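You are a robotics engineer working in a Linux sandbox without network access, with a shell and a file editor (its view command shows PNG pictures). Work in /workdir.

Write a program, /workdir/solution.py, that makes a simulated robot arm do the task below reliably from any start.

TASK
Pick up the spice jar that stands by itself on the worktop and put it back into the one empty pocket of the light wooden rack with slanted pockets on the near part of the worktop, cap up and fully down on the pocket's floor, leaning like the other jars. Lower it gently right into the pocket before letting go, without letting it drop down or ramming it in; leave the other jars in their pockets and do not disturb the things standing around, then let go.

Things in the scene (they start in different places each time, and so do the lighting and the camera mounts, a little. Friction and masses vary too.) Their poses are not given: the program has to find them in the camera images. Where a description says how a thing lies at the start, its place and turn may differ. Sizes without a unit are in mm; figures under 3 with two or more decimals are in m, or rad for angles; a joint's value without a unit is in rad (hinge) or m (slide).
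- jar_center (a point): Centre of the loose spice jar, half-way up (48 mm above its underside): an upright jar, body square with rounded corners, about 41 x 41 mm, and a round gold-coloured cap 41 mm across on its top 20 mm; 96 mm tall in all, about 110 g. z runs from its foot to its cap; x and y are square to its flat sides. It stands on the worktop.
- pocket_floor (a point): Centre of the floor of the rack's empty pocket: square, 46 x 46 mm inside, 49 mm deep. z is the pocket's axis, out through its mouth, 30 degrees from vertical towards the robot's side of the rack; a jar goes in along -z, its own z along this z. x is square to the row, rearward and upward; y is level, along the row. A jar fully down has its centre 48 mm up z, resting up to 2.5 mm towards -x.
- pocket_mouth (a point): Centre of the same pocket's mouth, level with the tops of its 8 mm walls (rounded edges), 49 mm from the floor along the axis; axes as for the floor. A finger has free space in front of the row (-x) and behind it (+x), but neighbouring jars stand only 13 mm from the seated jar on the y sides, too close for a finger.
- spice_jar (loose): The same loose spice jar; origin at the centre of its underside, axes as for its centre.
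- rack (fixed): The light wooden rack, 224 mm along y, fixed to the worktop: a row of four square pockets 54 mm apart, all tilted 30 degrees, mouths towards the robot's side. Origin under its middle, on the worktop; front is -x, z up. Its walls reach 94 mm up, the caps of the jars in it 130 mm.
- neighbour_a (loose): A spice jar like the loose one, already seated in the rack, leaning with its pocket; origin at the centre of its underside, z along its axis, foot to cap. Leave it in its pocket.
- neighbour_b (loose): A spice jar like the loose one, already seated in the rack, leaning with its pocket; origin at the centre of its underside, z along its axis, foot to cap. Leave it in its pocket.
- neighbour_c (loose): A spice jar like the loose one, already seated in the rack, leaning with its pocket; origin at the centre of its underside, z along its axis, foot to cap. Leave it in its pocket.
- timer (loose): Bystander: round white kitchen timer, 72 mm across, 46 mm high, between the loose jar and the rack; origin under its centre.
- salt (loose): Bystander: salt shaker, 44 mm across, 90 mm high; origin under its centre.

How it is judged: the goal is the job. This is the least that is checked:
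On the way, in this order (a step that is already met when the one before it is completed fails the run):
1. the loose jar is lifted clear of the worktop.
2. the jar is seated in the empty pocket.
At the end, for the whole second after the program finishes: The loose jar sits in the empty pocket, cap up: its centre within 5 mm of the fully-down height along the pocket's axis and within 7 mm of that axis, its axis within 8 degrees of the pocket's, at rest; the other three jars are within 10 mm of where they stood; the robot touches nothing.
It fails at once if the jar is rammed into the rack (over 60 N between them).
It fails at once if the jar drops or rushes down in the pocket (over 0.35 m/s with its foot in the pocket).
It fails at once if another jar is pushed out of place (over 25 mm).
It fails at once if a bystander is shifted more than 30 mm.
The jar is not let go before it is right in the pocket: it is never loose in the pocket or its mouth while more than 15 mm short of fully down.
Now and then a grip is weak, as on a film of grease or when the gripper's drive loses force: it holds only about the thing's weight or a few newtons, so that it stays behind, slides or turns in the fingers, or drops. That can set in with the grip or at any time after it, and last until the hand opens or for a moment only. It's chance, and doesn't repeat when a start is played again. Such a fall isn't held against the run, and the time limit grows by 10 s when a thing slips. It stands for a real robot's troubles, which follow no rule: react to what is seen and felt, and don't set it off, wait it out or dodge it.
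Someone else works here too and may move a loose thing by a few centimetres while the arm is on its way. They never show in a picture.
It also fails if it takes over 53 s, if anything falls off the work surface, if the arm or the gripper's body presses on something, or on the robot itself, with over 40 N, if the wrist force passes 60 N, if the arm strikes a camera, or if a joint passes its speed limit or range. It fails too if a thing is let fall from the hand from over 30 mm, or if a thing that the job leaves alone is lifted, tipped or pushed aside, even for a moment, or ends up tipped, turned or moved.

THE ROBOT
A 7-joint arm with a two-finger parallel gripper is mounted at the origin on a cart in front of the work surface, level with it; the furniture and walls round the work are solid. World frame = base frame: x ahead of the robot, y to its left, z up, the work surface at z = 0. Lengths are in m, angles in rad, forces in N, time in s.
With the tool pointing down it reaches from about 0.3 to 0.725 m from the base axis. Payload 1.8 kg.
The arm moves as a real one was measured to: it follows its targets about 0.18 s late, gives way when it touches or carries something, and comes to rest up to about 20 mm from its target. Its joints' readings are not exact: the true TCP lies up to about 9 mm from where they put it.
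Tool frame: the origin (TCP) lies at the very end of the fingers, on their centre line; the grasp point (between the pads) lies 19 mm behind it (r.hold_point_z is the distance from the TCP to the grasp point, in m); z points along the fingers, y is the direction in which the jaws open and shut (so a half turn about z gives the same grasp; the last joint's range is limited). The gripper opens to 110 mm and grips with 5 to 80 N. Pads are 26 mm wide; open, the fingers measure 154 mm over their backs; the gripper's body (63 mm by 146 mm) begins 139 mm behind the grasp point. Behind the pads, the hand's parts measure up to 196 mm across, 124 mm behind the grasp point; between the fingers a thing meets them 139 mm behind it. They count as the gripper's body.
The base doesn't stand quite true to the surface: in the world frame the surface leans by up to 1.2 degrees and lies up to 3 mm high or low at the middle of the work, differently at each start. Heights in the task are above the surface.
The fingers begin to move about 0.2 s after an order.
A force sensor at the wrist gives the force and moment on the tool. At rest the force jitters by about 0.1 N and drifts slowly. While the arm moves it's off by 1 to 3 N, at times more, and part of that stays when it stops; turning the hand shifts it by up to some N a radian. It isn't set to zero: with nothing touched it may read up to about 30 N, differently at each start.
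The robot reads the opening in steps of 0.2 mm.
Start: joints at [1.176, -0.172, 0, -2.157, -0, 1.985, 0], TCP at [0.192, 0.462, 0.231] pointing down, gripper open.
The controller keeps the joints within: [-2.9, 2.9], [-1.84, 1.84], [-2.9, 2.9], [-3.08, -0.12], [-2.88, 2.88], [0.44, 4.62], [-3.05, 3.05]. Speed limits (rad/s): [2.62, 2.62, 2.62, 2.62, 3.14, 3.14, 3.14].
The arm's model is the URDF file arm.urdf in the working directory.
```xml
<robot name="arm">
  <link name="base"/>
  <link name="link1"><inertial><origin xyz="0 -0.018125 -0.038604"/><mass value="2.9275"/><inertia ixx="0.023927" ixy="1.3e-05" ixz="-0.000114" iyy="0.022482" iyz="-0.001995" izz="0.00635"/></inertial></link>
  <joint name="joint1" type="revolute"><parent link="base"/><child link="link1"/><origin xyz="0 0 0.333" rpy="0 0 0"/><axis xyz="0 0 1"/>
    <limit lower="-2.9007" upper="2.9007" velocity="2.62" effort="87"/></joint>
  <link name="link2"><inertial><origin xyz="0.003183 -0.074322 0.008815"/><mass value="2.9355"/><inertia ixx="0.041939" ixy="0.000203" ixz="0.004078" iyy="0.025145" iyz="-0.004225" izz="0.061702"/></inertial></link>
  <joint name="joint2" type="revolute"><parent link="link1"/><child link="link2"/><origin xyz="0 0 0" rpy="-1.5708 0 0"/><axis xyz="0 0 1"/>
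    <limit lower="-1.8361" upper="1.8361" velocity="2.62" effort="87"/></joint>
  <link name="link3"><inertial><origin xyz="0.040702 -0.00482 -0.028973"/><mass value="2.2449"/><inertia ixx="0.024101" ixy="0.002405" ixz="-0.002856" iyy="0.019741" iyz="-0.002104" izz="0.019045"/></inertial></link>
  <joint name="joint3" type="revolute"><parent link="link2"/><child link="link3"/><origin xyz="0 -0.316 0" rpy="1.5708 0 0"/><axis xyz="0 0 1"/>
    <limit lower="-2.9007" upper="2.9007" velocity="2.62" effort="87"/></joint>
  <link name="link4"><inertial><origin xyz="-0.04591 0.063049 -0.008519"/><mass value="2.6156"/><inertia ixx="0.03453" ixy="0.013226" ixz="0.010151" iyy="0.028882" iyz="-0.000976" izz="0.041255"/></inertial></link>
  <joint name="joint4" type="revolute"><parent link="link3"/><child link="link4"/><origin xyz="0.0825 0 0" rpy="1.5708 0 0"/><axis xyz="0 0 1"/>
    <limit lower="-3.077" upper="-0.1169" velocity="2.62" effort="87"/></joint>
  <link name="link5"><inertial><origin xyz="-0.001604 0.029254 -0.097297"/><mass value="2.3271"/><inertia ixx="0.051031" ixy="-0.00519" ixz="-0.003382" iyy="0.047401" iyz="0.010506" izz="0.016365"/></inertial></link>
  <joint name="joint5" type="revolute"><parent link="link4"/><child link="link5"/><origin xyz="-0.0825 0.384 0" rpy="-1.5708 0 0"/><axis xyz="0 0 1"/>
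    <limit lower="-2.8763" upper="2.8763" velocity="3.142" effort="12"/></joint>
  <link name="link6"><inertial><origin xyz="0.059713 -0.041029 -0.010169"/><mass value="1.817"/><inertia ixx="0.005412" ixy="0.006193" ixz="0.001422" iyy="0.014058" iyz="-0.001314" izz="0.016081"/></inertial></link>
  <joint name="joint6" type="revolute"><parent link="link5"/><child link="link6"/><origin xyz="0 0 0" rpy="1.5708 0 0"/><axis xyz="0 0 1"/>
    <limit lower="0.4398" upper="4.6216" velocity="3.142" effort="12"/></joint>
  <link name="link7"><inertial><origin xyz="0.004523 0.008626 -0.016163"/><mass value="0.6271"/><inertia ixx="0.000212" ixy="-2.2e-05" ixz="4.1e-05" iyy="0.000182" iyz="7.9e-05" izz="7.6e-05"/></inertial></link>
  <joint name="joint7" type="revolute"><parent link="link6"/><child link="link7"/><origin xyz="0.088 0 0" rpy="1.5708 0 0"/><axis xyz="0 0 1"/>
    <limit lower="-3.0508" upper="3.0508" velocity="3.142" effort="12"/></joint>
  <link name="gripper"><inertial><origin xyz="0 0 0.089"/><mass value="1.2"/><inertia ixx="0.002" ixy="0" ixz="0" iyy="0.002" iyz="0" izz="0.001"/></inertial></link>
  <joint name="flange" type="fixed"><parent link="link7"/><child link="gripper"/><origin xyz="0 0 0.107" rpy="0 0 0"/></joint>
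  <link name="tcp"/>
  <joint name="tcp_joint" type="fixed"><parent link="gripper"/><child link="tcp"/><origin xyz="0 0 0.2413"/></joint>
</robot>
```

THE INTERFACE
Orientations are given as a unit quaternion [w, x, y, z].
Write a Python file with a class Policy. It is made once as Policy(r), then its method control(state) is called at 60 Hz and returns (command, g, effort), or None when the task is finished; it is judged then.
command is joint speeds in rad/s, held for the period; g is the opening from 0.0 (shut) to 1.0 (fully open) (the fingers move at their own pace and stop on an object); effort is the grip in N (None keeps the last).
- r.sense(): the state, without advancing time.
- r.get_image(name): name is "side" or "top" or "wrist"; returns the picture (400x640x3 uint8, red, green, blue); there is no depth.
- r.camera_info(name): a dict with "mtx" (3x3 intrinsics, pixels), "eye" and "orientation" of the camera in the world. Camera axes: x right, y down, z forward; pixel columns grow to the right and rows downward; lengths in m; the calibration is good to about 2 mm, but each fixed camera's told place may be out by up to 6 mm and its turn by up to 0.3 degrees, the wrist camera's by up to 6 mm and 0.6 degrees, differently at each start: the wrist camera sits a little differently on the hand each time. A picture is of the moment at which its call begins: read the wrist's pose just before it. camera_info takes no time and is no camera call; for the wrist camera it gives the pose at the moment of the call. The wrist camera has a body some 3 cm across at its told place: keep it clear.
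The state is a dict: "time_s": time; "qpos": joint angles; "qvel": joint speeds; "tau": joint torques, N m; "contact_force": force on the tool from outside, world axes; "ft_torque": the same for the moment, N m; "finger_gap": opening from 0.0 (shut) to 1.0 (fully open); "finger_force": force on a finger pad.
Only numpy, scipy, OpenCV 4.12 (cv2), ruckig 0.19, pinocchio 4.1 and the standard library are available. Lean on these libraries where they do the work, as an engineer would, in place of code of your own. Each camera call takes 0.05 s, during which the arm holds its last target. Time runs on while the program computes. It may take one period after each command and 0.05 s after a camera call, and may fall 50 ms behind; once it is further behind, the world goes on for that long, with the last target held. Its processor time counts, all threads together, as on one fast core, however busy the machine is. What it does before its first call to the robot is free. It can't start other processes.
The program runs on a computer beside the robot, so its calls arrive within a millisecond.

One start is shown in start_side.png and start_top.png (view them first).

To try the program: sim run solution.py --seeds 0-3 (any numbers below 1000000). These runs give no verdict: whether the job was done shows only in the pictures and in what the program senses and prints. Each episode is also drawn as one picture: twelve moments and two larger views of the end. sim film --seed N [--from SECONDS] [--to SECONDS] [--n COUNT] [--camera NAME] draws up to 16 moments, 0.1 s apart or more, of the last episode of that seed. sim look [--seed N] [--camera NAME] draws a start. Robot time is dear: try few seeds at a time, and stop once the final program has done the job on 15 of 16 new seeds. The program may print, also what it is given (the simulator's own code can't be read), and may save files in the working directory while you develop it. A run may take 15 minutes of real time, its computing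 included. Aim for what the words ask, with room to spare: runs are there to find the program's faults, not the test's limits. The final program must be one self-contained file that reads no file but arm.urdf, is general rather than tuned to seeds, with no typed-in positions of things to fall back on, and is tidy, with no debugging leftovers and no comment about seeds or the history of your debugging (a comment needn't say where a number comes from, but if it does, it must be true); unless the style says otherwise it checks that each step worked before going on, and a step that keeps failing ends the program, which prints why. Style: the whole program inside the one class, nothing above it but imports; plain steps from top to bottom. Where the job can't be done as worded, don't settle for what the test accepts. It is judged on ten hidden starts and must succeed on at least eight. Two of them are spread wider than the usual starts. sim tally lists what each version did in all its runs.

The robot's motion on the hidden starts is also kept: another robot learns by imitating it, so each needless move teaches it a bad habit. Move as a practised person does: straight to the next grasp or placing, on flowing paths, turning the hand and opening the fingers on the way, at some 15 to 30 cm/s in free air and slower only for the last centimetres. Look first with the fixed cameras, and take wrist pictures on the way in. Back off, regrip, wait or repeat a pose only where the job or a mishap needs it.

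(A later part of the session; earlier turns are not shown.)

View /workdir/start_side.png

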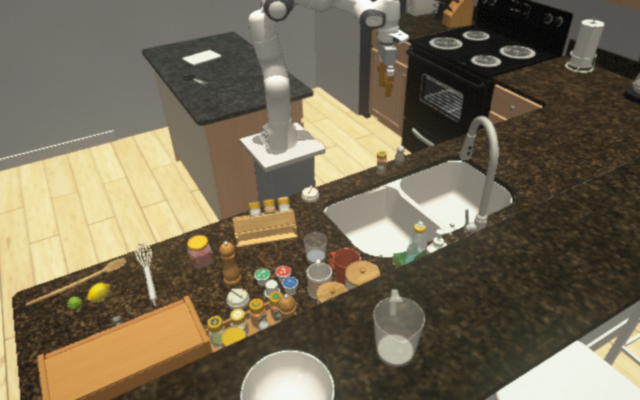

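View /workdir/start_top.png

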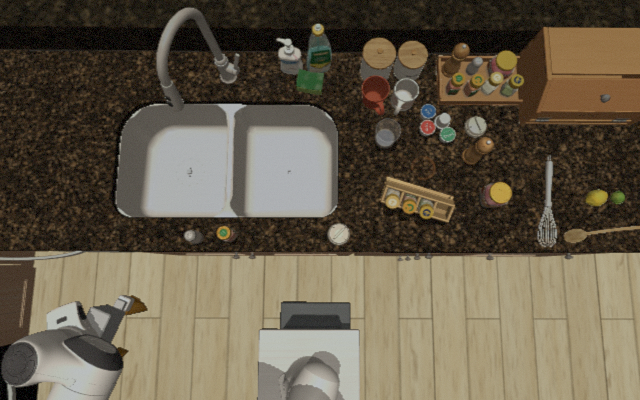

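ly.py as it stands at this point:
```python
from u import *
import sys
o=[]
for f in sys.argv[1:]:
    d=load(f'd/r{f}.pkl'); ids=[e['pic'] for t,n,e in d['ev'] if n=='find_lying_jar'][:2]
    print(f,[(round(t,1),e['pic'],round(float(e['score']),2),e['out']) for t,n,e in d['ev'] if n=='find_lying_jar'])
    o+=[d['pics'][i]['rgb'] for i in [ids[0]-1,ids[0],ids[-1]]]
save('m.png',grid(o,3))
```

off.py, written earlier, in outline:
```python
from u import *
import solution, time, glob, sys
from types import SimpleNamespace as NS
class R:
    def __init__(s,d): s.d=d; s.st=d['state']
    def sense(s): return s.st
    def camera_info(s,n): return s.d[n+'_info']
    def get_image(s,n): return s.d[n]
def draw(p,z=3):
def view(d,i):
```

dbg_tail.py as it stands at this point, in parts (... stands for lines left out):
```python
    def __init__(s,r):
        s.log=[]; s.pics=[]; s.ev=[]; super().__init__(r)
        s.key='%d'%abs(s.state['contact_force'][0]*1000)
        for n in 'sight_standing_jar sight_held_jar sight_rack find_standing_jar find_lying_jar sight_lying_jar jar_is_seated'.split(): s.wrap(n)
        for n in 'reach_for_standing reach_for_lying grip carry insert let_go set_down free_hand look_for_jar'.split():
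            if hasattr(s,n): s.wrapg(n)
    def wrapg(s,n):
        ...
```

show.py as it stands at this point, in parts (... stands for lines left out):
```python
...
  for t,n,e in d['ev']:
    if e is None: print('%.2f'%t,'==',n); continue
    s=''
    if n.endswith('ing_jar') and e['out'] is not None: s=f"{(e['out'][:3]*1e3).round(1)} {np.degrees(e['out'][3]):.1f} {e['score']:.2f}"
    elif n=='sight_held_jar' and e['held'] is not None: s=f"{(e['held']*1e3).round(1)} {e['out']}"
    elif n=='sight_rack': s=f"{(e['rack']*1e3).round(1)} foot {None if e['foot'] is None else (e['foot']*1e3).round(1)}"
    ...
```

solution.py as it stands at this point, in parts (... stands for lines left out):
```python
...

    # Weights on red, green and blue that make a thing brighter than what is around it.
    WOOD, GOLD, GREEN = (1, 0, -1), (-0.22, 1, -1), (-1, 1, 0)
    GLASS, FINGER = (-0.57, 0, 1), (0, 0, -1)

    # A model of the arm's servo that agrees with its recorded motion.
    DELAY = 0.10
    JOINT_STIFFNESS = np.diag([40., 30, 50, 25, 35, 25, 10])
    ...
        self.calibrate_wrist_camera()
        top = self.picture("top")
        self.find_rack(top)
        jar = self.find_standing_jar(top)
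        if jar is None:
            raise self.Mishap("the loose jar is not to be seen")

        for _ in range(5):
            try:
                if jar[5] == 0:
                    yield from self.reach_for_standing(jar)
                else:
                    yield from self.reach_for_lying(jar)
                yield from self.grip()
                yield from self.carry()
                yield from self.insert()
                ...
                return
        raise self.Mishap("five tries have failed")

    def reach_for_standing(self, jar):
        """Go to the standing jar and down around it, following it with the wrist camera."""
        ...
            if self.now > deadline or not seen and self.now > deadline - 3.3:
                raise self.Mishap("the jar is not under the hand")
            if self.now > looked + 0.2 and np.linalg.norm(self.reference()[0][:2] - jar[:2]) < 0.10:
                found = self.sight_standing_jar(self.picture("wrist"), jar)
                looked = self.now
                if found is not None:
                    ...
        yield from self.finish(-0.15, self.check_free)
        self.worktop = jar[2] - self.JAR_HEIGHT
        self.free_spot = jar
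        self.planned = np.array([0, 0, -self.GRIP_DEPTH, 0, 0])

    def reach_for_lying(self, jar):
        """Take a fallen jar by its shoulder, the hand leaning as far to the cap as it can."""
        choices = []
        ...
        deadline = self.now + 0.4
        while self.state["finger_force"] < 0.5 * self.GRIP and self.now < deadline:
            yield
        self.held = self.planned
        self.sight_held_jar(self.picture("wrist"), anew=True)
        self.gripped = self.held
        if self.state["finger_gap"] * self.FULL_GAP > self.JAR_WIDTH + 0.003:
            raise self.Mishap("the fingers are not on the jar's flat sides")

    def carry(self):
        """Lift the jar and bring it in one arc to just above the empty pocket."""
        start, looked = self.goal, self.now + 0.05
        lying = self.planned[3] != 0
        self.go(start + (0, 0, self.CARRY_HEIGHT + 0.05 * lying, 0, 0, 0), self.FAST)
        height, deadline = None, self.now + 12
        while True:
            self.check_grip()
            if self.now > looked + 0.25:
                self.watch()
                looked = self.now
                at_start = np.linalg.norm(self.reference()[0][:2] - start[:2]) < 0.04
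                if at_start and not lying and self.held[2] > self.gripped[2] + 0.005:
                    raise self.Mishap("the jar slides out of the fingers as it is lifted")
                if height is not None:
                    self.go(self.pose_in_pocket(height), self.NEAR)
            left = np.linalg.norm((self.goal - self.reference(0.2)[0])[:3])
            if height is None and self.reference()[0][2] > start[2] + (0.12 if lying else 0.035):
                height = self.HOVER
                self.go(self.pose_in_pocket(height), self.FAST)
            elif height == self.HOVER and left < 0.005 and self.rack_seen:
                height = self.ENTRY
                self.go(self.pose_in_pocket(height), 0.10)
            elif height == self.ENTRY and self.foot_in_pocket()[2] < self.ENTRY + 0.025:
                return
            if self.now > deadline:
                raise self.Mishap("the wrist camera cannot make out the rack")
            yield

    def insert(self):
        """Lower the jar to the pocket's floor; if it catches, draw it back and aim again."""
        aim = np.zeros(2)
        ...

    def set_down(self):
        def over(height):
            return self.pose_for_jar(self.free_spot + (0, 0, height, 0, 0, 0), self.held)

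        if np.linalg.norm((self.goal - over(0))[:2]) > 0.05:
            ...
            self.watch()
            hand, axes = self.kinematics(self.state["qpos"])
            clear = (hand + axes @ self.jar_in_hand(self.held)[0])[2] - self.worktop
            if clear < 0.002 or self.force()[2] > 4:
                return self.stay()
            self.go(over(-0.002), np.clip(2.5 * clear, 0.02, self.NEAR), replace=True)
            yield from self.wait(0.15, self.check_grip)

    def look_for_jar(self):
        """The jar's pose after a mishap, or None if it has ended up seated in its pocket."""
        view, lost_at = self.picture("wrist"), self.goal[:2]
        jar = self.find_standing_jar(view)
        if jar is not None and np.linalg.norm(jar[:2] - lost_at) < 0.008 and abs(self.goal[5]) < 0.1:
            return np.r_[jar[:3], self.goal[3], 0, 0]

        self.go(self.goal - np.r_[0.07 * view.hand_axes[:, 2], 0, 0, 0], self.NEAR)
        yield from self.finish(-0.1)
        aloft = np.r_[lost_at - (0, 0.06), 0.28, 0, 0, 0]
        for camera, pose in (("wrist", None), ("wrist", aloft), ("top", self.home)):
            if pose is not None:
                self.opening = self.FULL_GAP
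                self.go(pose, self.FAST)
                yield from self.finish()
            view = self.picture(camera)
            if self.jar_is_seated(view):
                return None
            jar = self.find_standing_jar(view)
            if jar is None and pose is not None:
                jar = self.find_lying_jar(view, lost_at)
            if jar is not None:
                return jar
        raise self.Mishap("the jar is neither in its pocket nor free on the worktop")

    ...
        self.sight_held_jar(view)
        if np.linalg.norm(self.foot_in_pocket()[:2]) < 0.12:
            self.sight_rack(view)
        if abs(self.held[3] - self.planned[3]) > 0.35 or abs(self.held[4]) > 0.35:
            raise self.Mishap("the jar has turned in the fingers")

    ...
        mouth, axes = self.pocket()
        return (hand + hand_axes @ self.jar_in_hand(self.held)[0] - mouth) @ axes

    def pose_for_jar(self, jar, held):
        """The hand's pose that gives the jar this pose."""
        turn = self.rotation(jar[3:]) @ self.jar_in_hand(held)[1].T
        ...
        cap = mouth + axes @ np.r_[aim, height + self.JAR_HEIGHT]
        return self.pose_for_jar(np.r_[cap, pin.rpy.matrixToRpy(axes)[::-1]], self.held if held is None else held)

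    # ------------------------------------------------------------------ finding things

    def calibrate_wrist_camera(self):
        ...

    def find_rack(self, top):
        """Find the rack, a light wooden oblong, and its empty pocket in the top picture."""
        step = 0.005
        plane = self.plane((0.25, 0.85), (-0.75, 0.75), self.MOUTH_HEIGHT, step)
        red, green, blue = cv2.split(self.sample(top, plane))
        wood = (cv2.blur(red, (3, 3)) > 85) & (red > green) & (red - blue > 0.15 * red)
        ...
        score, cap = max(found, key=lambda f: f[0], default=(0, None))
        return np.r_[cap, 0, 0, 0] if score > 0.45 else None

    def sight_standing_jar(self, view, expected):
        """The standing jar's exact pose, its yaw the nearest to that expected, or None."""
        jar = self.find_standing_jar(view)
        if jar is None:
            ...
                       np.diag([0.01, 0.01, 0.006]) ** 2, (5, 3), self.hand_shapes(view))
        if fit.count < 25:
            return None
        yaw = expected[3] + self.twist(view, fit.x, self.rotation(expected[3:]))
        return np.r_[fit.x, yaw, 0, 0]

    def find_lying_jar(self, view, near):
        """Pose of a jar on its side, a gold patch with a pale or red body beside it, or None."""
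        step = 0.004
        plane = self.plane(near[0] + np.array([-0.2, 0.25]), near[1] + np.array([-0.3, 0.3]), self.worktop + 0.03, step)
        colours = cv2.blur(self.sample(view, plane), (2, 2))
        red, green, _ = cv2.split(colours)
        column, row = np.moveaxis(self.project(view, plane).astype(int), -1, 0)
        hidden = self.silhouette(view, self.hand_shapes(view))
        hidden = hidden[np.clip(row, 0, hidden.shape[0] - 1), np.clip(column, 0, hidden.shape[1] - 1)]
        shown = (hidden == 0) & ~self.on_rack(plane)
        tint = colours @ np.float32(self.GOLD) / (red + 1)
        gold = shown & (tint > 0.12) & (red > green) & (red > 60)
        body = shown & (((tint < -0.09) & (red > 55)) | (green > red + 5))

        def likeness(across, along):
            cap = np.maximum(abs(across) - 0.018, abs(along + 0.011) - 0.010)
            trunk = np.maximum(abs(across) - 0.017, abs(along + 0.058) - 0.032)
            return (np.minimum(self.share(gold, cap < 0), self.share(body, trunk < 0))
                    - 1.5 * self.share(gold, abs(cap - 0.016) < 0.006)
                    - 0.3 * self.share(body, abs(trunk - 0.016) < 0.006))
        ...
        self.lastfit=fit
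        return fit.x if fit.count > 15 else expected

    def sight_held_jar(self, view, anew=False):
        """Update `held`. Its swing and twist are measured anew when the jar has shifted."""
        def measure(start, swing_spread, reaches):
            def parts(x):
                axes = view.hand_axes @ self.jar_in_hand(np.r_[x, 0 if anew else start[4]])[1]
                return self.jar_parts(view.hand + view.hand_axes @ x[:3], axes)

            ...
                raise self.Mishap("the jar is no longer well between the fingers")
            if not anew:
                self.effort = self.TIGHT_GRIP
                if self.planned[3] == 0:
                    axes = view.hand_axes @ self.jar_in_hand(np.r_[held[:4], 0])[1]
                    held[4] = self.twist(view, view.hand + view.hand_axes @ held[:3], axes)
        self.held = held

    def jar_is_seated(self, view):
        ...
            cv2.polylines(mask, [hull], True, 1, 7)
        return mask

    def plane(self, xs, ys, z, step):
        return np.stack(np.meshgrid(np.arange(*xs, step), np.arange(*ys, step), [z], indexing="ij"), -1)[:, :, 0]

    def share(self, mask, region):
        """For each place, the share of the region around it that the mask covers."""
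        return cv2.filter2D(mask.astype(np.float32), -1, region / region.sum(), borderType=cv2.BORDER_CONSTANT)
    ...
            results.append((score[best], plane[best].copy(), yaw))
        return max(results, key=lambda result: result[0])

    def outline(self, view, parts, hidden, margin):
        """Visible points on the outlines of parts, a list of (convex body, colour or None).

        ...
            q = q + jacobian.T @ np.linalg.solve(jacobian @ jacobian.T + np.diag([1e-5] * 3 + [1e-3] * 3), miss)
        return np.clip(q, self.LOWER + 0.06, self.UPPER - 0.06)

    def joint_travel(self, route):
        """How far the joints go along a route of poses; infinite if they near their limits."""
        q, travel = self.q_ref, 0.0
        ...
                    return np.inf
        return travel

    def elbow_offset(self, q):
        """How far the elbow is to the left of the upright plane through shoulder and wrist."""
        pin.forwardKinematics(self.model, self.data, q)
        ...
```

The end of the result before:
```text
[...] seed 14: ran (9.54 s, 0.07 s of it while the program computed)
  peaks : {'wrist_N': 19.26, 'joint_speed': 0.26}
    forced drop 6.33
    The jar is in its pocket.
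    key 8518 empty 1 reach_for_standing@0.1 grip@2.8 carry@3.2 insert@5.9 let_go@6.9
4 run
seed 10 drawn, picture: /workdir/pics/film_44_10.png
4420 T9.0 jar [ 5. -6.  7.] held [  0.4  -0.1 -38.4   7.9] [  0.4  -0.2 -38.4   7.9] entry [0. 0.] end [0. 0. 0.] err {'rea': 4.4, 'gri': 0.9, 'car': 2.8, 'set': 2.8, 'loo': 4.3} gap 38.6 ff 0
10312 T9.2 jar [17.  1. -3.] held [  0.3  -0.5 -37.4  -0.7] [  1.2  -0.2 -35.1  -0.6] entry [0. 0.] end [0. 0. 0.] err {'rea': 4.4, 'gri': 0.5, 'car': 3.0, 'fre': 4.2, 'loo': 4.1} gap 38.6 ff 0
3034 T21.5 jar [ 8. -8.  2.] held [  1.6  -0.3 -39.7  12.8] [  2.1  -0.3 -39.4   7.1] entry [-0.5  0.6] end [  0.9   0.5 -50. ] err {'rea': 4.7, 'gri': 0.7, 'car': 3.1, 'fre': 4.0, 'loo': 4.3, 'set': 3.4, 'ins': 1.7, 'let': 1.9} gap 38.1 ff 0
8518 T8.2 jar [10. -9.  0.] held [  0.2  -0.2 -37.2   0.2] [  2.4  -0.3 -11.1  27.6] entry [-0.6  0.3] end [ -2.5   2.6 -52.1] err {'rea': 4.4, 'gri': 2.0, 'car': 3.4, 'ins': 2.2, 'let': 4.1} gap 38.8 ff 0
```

```bash
cd /workdir; python3 ly.py 4420 10312 3034; python3 show.py 8518 el 6.2 7.4 4 | tail -28 | cut -c1-120
```

View /workdir/m.png

```text
4420 [(6.6, 12, 0.0, None), (9.0, 13, 0.25, None)]
10312 [(6.5, 12, 0.0, None), (9.2, 13, 0.14, None)]
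3034 [(6.5, 12, 0.0, None)]
5.72 13 sight_rack [ 522.5 -301.8   79.9 -110.1  -14.6  -13.9] foot [-0.9 -1.4 57.7] 0.008 0.95
5.94 == insert
6.14 14 sight_held_jar [  0.1  -0.3 -36.9  -0.1   0. ] None 0.004 0.73
6.14 14 sight_rack [ 521.7 -301.3   80.9 -111.9  -16.7  -15.6] foot [-0.3  0.2 13.7] 0.006 0.97
6.51 15 sight_held_jar [  0.2  -0.3 -37.   -0.1   0. ] None 0.007 0.75
6.51 15 sight_rack [ 521.5 -301.    80.8 -113.2  -17.5  -17. ] foot [-0.3  0.7 -7.9] 0.012 0.97
6.88 16 sight_held_jar [ 2.8 -4.6 -8.3 12.5  0. ] None 0.035 0.76
6.88 16 sight_rack [ 521.4 -300.8   80.6 -114.   -17.5  -17.8] foot [ -2.5   2.6 -52.1] 0.008 0.96
6.94 17 sight_held_jar [  2.4  -0.3 -11.1  27.6   0. ] None 0.038 0.59
6.94 17 sight_rack [ 521.4 -300.7   80.5 -114.2  -17.4  -18.5] foot [  3.8   2.6 -49.6] 0.004 0.98
6.94 == let_go
8.24 18 jar_is_seated True 0.001 0.97
6.22 inser [ 485. -324.  138.] e [ 0.5 -0.9  0.2] F [0.1 0.  3.2] 38.8 39.9 [-0.7  0.1  7. ]
6.29 inser [ 487. -324.  135.] e [ 0.5 -1.  -0.2] F [ 0.4 -1.4  1.6] 38.8 39.9 [-0.8  0.1  3.3]
6.36 inser [ 488. -324.  132.] e [ 0.5 -0.7  0.6] F [ 0.2 -1.5  0.6] 38.8 39.9 [-0.6  0.3 -0. ]
6.42 inser [ 490. -324.  129.] e [ 0.5 -0.6  1.4] F [ 0.3 -0.8  1.1] 38.8 39.9 [-0.6  0.5 -3.6]
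6.54 inser [ 493. -324.  124.] e [ 0.9 -0.4  1.6] F [ 0.4 -0.4  1.7] 40.4 4.3 [-0.2  0.8 -9.5]
6.61 inser [ 495. -324.  122.] e [1.1 0.3 0.8] F [ 0.1  0.5 -0.1] 47.3 0.1 [  0.6   1.1 -12.1]
6.67 inser [ 497. -324.  121.] e [ 0.7  1.4 -0.3] F [ 1.4  0.3 -0.6] 48.9 0.2 [  1.7   0.6 -14.3]
6.74 inser [ 499. -325.  119.] e [-0.1  2.1 -1. ] F [ 0.9 -0.4 -1.3] 49.4 0.5 [  2.4  -0.2 -17. ]
6.81 inser [ 500. -326.  116.] e [-0.7  1.9 -1.2] F [ 0.2 -1.2  0.3] 49.4 0.4 [  2.2  -0.8 -20.1]
6.97 let_g [ 504. -328.  113.] e [-2.2  3.5 -5.6] F [  1.1  -5.1 -15. ] 36.8 80.1 
7.04 let_g [ 503. -328.  113.] e [-1.4  2.1 -0.2] F [  1.6  -5.1 -17.4] 36.8 80.2 
7.11 let_g [ 503. -328.  113.] e [-0.9  1.6 -0.3] F [ 0.2 -0.3 -4.6] 36.8 79.9 
7.17 let_g [ 503. -327.  113.] e [-0.4  1.4 -0.3] F [-0.8  0.3 -0.4] 41.7 0.1 
7.24 let_g [ 502. -327.  112.] e [-0.1  0.7 -0.2] F [ 0.2  0.3 -0.1] 53.9 0.0 
7.31 let_g [ 502. -327.  112.] e [-0.1  0.2 -0.1] F [ 0.1  0.1 -0.1] 57.0 0.0 
7.38 let_g [ 502. -327.  112.] e [-0.3  0.  -0.1] F [0.  0.1 0.4] 57.8 0.0
```

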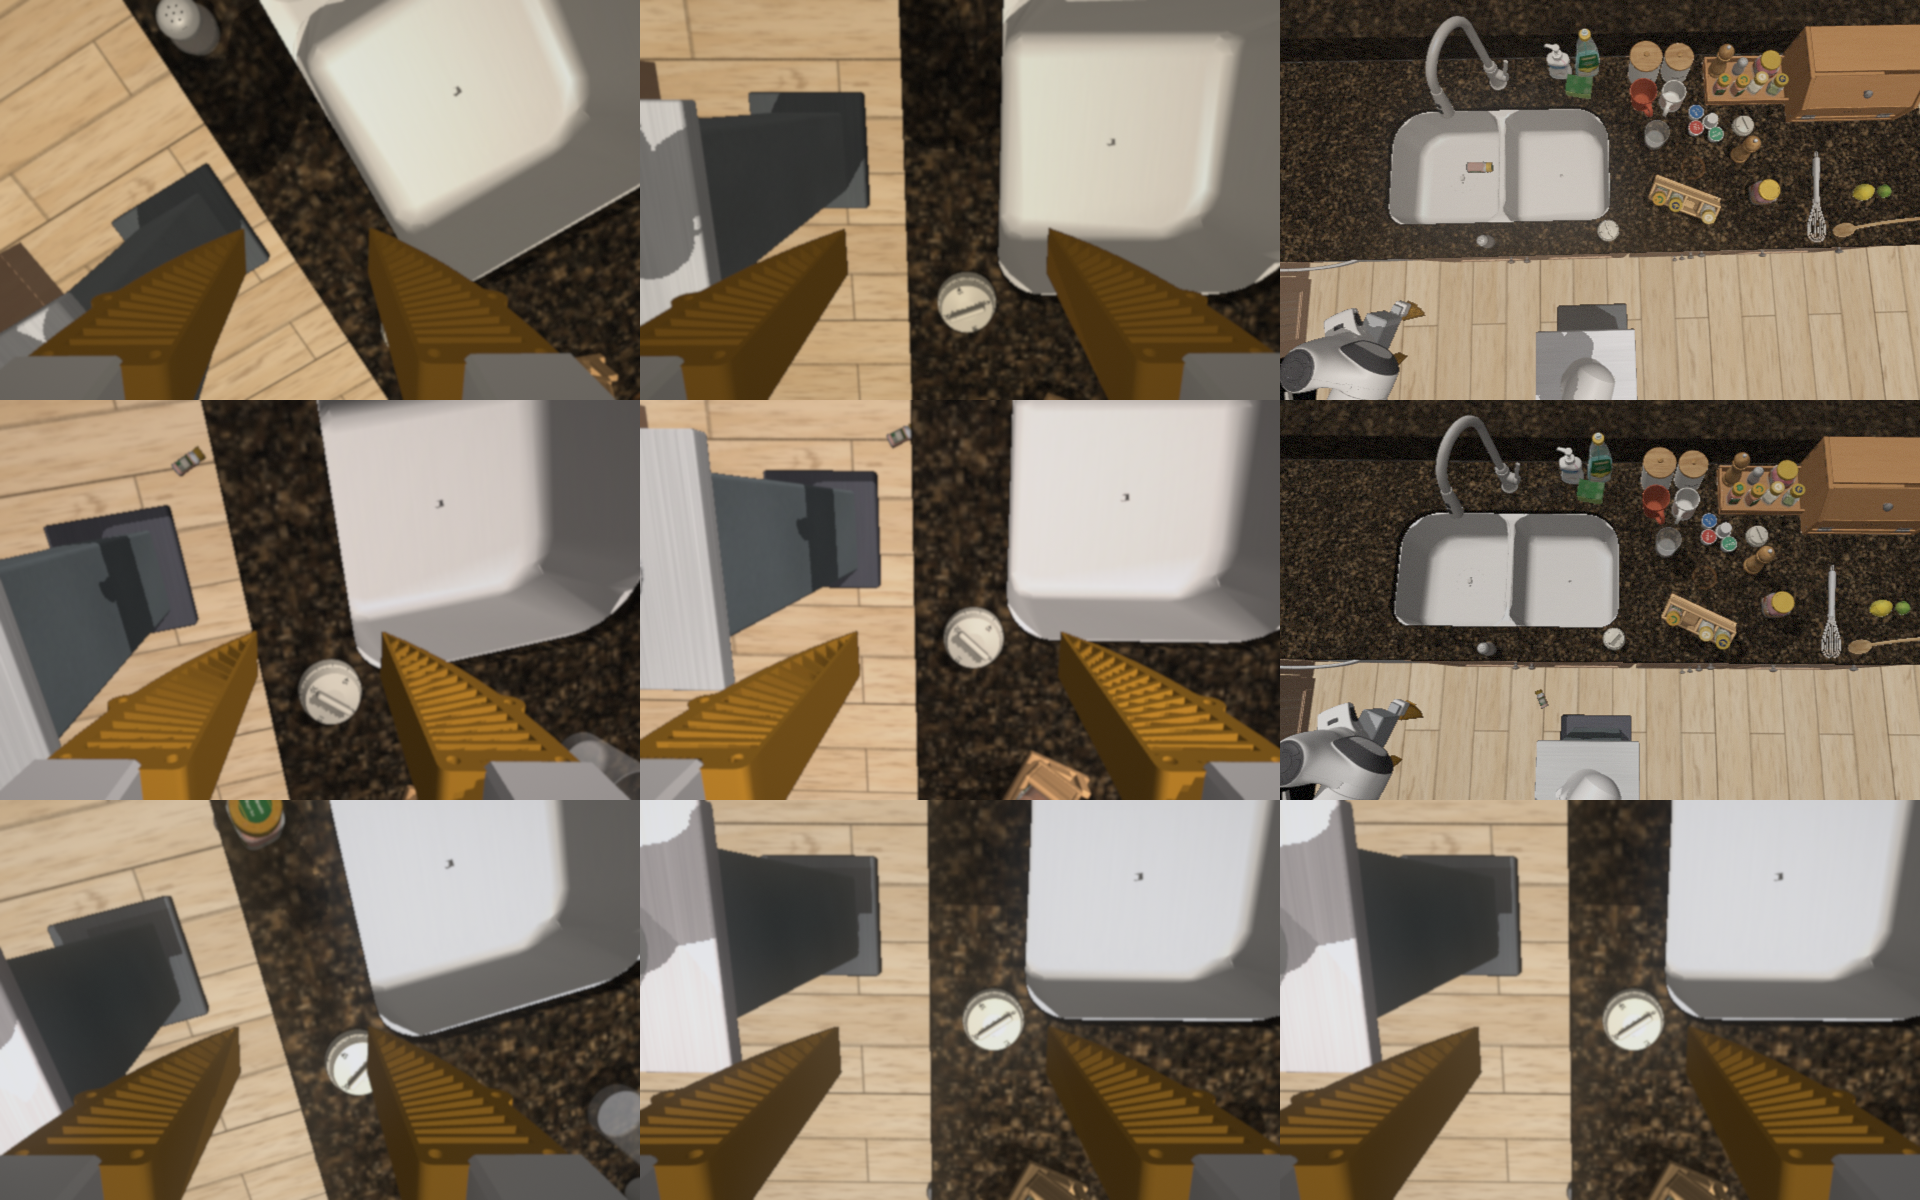

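```bash
cd /workdir; python3 - <<'E'
s=open('solution.py').read()
def rep(a,b):
    global s
    assert s.count(a)>=1,a
    s=s.replace(a,b)
def sub(a,b,new=''):
    global s
    i=s.index(a); j=s.index(b,i); s=s[:i]+new+s[j:]
sub("    def reach_for_lying","    def grip(")
sub("    def find_lying_jar","    def sight_held_jar")
sub("    def joint_travel","    def elbow_offset")
sub("    def share(","    def outline(")
rep('''                if jar[5] == 0:
                    yield from self.reach_for_standing(jar)
                else:
                    yield from self.reach_for_lying(jar)
''','''                yield from self.reach_for(jar)
''')
rep("reach_for_standing","reach_for"); rep("find_standing_jar","find_jar"); rep("sight_standing_jar","sight_jar")
rep("        self.planned = np.array([0, 0, -self.GRIP_DEPTH, 0, 0])\n","")
rep("self.held = self.planned","self.held = np.array([0, 0, -self.GRIP_DEPTH, 0, 0])")
rep('''            raise self.Mishap("the loose jar is not to be seen")
''','''            raise self.Mishap("the loose jar is not to be seen")
        self.find_bystanders(top, jar)
''')
sub("    def carry(","    def insert(",'''    def carry(self):
        """Lift the jar and bring it in one arc to just above the empty pocket."""
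        start = self.goal
        self.go(start + (0, 0, self.CARRY_HEIGHT, 0, 0, 0), self.FAST)
        height, looked, deadline = None, self.now + 0.05, self.now + 7
        while height != self.ENTRY or self.foot_in_pocket()[2] > self.ENTRY + 0.025:
            self.check_grip()
            if self.now > looked + 0.25:
                self.watch()
                looked = self.now
                if height is not None:
                    self.go(self.pose_in_pocket(height), self.NEAR)
            here = self.reference()[0]
            weak = self.state["finger_force"] < 0.4 * self.GRIP or self.held[2] > self.gripped[2] + 0.005
            if weak and np.linalg.norm(here[:2] - start[:2]) < 0.04:
                raise self.Mishap("the grip is too weak to set off with")
            if self.now > deadline:
                raise self.Mishap("the wrist camera cannot make out the rack")

            left = np.linalg.norm((self.goal - self.reference(0.2)[0])[:3])
            if height is None and here[2] > start[2] + 0.035:
                height = self.HOVER
                self.go(self.pose_in_pocket(height), self.FAST)
            elif height == self.HOVER and left < 0.005 and self.rack_seen:
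                height = self.ENTRY
                self.go(self.pose_in_pocket(height), 0.10)
            yield

''')
rep('''            if clear < 0.002 or self.force()[2] > 4:
                return self.stay()
''','''            if clear < 0.002:
                return self.brake()
            if self.force()[2] > 6:
                return self.stay()
''')
sub("    def look_for_jar","    def watch",'''    def look_for_jar(self):
        """The jar's pose after a mishap, or None if it has ended up seated in its pocket."""
        view = self.picture("wrist")
        jar = self.find_jar(view)
        if jar is not None and np.linalg.norm(jar[:2] - self.goal[:2]) < 0.008 and abs(self.goal[4]) < 0.1:
            return np.r_[jar[:3], self.goal[3], 0, 0]

        backed_off = self.goal - np.r_[0.07 * view.hand_axes[:, 2], 0, 0, 0]
        aloft = np.r_[self.goal[:2], 0.28, 0, 0, 0]
        for camera, pose, speed in (("wrist", backed_off, self.NEAR), ("wrist", aloft, self.FAST),
                                    ("top", self.home, self.FAST)):
            self.go(pose, speed)
            yield from self.finish(-0.1)
            self.opening = self.FULL_GAP
            view = self.picture(camera)
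            if self.jar_is_seated(view):
                return None
            jar = self.find_jar(view)
            if jar is not None:
                return jar
        raise self.Mishap("the jar is neither in its pocket nor standing on the worktop")

''')
rep("if abs(self.held[3] - self.planned[3]) > 0.35 or abs(self.held[4]) > 0.35:","if abs(self.held[3:]).max() > 0.35:")
rep('''                if self.planned[3] == 0:
                    axes = view.hand_axes @ self.jar_in_hand(np.r_[held[:4], 0])[1]
                    held[4] = self.twist(view, view.hand + view.hand_axes @ held[:3], axes)
''','''                axes = view.hand_axes @ self.jar_in_hand(np.r_[held[:4], 0])[1]
                held[4] = self.twist(view, view.hand + view.hand_axes @ held[:3], axes)
''')
rep("np.r_[x, 0 if anew else start[4]]","np.r_[x, start[4]]")
sub("    def pose_for_jar","    # ------------------------------------------------------------------ finding",'''    def pose_for_jar(self, cap, axes):
        """The hand's pose that puts the held jar's cap here, with these axes."""
        turn = axes @ self.jar_in_hand(self.held)[1].T
        return self.hand_pose(cap - turn @ self.held[:3], turn)

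    def pose_in_pocket(self, height, aim=(0, 0)):
        """The hand's pose with the jar along the pocket's axis, its foot so far above the mouth."""
        mouth, axes = self.pocket()
        return self.pose_for_jar(mouth + axes @ np.r_[aim, height + self.JAR_HEIGHT], axes)

''')
rep("self.pose_for_jar(self.free_spot + (0, 0, height, 0, 0, 0), self.held)","self.pose_for_jar(self.free_spot[:3] + (0, 0, height), self.rotation(self.free_spot[3:]))")
rep("aim=aim","aim")
sub("        step = 0.005\n        plane = self.plane((0.25","        def tints",'''        plane = self.plane((0.25, 0.85), (-0.75, 0.75), self.MOUTH_HEIGHT)
        red, green, blue = cv2.split(self.sample(top, plane))
        light = cv2.blur(red, (3, 3)) > 0.4 * np.percentile(red, 95)
        wood = (light & (red > green) & (red - blue > 0.15 * red)).astype(np.float32)
        in_reach = np.linalg.norm(plane[..., :2], axis=-1) < 0.78
        around = self.plane((-0.15, 0.151), (-0.15, 0.151), 0)
        candidates = []
        for yaw in np.radians(np.arange(-60, 61, 6)):
            across, along, _ = cv2.split(around @ self.rotation((yaw, 0, 0)))
            outside = np.maximum(abs(across - 0.02) - 0.046, abs(along) - 0.112)
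            oblong, rim = outside < 0, abs(outside - 0.016) < 0.012
            score = in_reach * cv2.filter2D(wood, -1, oblong / oblong.sum() - rim / rim.sum())
            best = np.unravel_index(score.argmax(), score.shape)
            candidates.append((score[best], np.r_[plane[best], yaw, 0, 0]))
        score, rough = max(candidates, key=lambda candidate: candidate[0])
        self.score=score
        if score < 0.45:
            raise self.Mishap("the rack is not to be seen")
        self.empty = None
        spread = np.diag([0.02, 0.02, 1e-4, 0.1, 1e-4, 1e-4]) ** 2
        self.rack = self.fit(top, self.rack_parts, rough, spread, (4, 3, 2)).x

''')
rep('''    def plane(self, xs, ys, z, step):
        return np.stack(np.meshgrid(np.arange(*xs, step), np.arange(*ys, step), [z], indexing="ij"), -1)[:, :, 0]
''','''    def plane(self, xs, ys, z):
        """A level grid of points."""
        grid = np.meshgrid(np.arange(*xs, self.GRID), np.arange(*ys, self.GRID), [z], indexing="ij")
        return np.stack(grid, axis=-1)[:, :, 0]
''')
rep("    GLASS, FINGER = (-0.57, 0, 1), (0, 0, -1)\n","    GLASS, FINGER = (-0.57, 0, 1), (0, 0, -1)\n    GRID = 0.005\n")
rep('''        yaw = expected[3] + self.twist(view, fit.x, self.rotation(expected[3:]))
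        return np.r_[fit.x, yaw, 0, 0]
''','''        yaw = expected[3] + self.twist(view, fit.x, self.rotation(expected[3:]))
        other = yaw - np.copysign(np.pi / 2, yaw)
        if self.finger_room(fit.x, yaw) < min(0.02, self.finger_room(fit.x, other) - 0.008):
            yaw = other
        return np.r_[fit.x, yaw, 0, 0]

    def find_bystanders(self, top, jar):
        """Points on the small grey or white things that stand around the jar."""
        plane = self.plane(jar[0] + np.array([-0.2, 0.2]), jar[1] + np.array([-0.2, 0.2]), 0.07)
        red, _, blue = cv2.split(self.sample(top, plane))
        grey = (blue > 0.8 * red) & (blue > 0.25 * np.percentile(blue, 95))
        grey &= np.linalg.norm(plane[..., :2] - jar[:2], axis=-1) > 0.035
        _, labels, sizes, _ = cv2.connectedComponentsWithStats(grey.astype(np.uint8))
        area = sizes[labels, cv2.CC_STAT_AREA] * self.GRID ** 2
        self.bystanders = plane[grey & (area > 0.0006) & (area < 0.006)]

    def finger_room(self, cap, yaw):
        """The distance from the open fingers to the nearest bystander."""
        out, aside, _ = abs((self.bystanders - cap) @ self.rotation((yaw, 0, 0))).T
        return np.hypot(np.maximum(out - self.PICK_GAP / 2 - 0.015, 0), np.maximum(aside - 0.013, 0)).min(initial=1.0)
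''')
rep('''"""The standing jar's exact pose, its yaw the nearest to that expected, or None."""''','''"""The standing jar's exact pose, or None.

        Its yaw is the nearest to that expected which leaves room for the fingers.
        """''')
open('solution.py','w').write(s)
E
sed -i "s/'sight_standing_jar sight_held_jar sight_rack find_standing_jar find_lying_jar sight_lying_jar jar_is_seated'/'sight_jar sight_held_jar sight_rack find_jar jar_is_seated'/; s/reach_for_standing reach_for_lying/reach_for/" dbg_tail.py; sed -i 's/sight_standing_jar/sight_jar/; s/find_standing_jar/find_jar/' summ.py;  sed -i "s/n.endswith('ing_jar')/n in('sight_jar','find_jar')/" show.py
cat > rob.py <<'E'
from off import *
tops=[view(load(f),1) for f in sorted(glob.glob('d/r*.pkl'))]; wr=[view(load(f),0) for f in sorted(glob.glob('d/r*.pkl'))]
o=[];base=[]
for v in tops:
    p=new(); p.find_rack(v); j=p.find_jar(v); p.find_bystanders(v,j); base.append((p.rack,p.empty,j))
    im=cv2.resize(v.rgb,None,fx=2,fy=2).astype('u1')
    for q in p.project(v,p.bystanders): cv2.circle(im,tuple(int(a*2) for a in q),0,(255,0,0),-1)
    o.append(im[380:540,320:760]); print(round(p.score,2),[round(float(p.finger_room(j,y)),3) for y in(-.78,0,.78,1.57)],end='; ')
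save('m.png',grid(o,4)); print()
for name,g,h in[('dark',[.55]*3,0),('bright',[1.5]*3,0),('warm',[1.12,1,.82],0),('cool',[.88,1,1.18],0),('green',[.92,1.08,.95],0),('magenta',[1.05,.93,1.05],0),('haze',[.8]*3,35)]:
    bad=[];sc=[]
    for k,(v,b) in enumerate(zip(tops,base)):
        w=NS(**vars(v)); w.rgb=np.clip(v.rgb*np.float32(g)+h,0,255); p=new()
        try:
            p.find_rack(w); j=p.find_jar(w); sc.append(p.score)
            if j is None or abs(j-b[2]).max()>.005: bad.append((k,'jar'))
            if p.empty!=b[1] or abs(p.rack-b[0])[:2].max()>.004: bad.append((k,'rack'))
            w2=NS(**vars(wr[k])); w2.rgb=np.clip(w2.rgb*np.float32(g)+h,0,255); p.picture=lambda n:w2; p.calibrate_wrist_camera()
        except p.Mishap as e: bad.append((k,str(e)))
    print(name,round(min(sc),2),bad)
E
OMP_NUM_THREADS=1 python3 rob.py
cat > t8.py <<'E'
from off import *
rg=np.random.default_rng(1); p=new(); bad=0; O=[]
for i in range(250):
    x,y,yaw=rg.uniform([.43,-.45,-42],[.66,-.17,20]); p.rack=np.array([x,y,.079,np.radians(yaw),0,0]); p.empty=rg.integers(4); p.held=np.array([0,0,-.039,0,0])
    jx,jy,jw=rg.uniform([.41,-.06,-1.1],[.52,.3,1.1]); q=np.array([1.176,-.172,0,-2.157,0,1.985,0])
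    wp=[p.home,np.r_[jx,jy,.166,jw,0,0],np.r_[jx,jy,.057,jw,0,0],np.r_[jx,jy,.157,jw,0,0],p.pose_in_pocket(.088),p.pose_in_pocket(-.049)]
    lim=9;V=[];err=0
    for a,b in zip(wp,wp[1:]):
        v=0;ds=np.linalg.norm((a-b)[:3])/50
        for w in np.linspace(a,b,51)[1:]:
            qq=q;q=p.solve_joints(q,w);v=max(v,abs(q-qq).max()/ds);lim=min(lim,(q-p.LOWER).min(),(p.UPPER-q).min());err=max(err,np.linalg.norm(p.kinematics(q)[0]-w[:3]))
        V.append(v)
    O.append([lim,V[-2],V[-1],err])
    if lim<.1 or V[-1]>10 or V[-2]>7 or err>.001: print(np.round([x,y,yaw,p.empty,jy,jw],2),np.round(O[-1],3),q.round(2))
print(np.min(O,0),np.max(O,0))
E
OMP_NUM_THREADS=1 python3 t8.py
```

View /workdir/m.png

```text
[  0.55  -0.18 -33.06   3.     0.09   0.72] [ 0.463 10.351 17.345  0.   ] [ 1.01  0.13 -1.2  -2.52 -0.7   3.02 -0.47]
[  0.48  -0.2  -40.96   3.     0.03   0.77] [ 0.377 16.407  5.813  0.   ] [ 0.87 -0.15 -1.11 -2.59 -1.24  2.76  0.01]
[  0.54  -0.2  -22.37   2.    -0.04  -0.9 ] [0.359 8.551 5.298 0.   ] [ 1.15 -0.85 -1.54 -2.54 -1.67  2.42 -0.37]
[  0.54  -0.27 -18.19   3.     0.05   0.69] [0.399 7.365 7.701 0.   ] [ 1.23 -0.53 -1.7  -2.47 -1.47  2.77 -0.52]
[  0.64  -0.2  -35.95   1.     0.1    0.86] [ 0.554  7.005 10.788  0.   ] [ 1.6  -0.55 -1.89 -2.25 -1.45  2.55 -0.19]
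[ 0.45 -0.3  11.07  3.   -0.06 -0.63] [0.31  7.989 4.011 0.   ] [ 0.61 -0.93 -1.53 -2.71 -1.13  2.64 -1.75]
[ 0.59 -0.2   4.88  3.   -0.05 -0.7 ] [0.442 8.885 4.669 0.   ] [ 1.27 -0.93 -1.65 -2.45 -1.5   2.57 -0.98]
[  0.63  -0.34 -32.81   3.     0.02   1.  ] [ 0.51   7.488 17.208  0.   ] [ 1.73 -0.67 -2.04 -2.05 -1.39  2.55 -0.4 ]
[  0.64  -0.22 -15.21   2.     0.02   0.89] [ 0.563  8.506 10.001  0.   ] [ 1.65 -0.56 -2.01 -2.22 -1.29  2.78 -0.69]
[ 0.45 -0.21 -4.32  2.    0.   -1.02] [0.17  9.391 5.81  0.   ] [ 0.67 -0.82 -1.45 -2.77 -1.48  2.7  -1.02]
[ 0.64 -0.31 -5.84  3.   -0.05  0.98] [0.532 7.75  6.285 0.   ] [ 1.51 -0.71 -1.94 -2.2  -1.23  2.75 -1.05]
[  0.58  -0.26 -20.33   3.     0.01   0.37] [0.513 7.23  9.215 0.   ] [ 1.49 -0.52 -1.85 -2.35 -1.42  2.73 -0.46]
[ 0.47 -0.18 -6.32  3.   -0.05  0.22] [ 0.097 10.843  6.186  0.   ] [ 0.84 -0.74 -1.35 -2.8  -1.61  2.67 -0.6 ]
[0.0968 2.4021 2.3825 0.    ] [ 0.6805 16.4069 17.3454  0.    ]
Traceback (most recent call last):
  File "/workdir/rob.py", line 8, in <module>
    o.append(im[380:540,320:760]); print(round(p.score,2),[round(float(p.finger_room(j,y)),3) for y in(-.78,0,.78,1.57)],end='; ')
                                                                       ~~~~~~~~~~~~~^^^^^
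  File "/workdir/solution.py", line 484, in finger_room
    out, aside, _ = abs((self.bystanders - cap) @ self.rotation((yaw, 0, 0))).T
                         ~~~~~~~~~~~~~~~~^~~~~
ValueError: operands could not be broadcast together with shapes (76,3) (6,)
```

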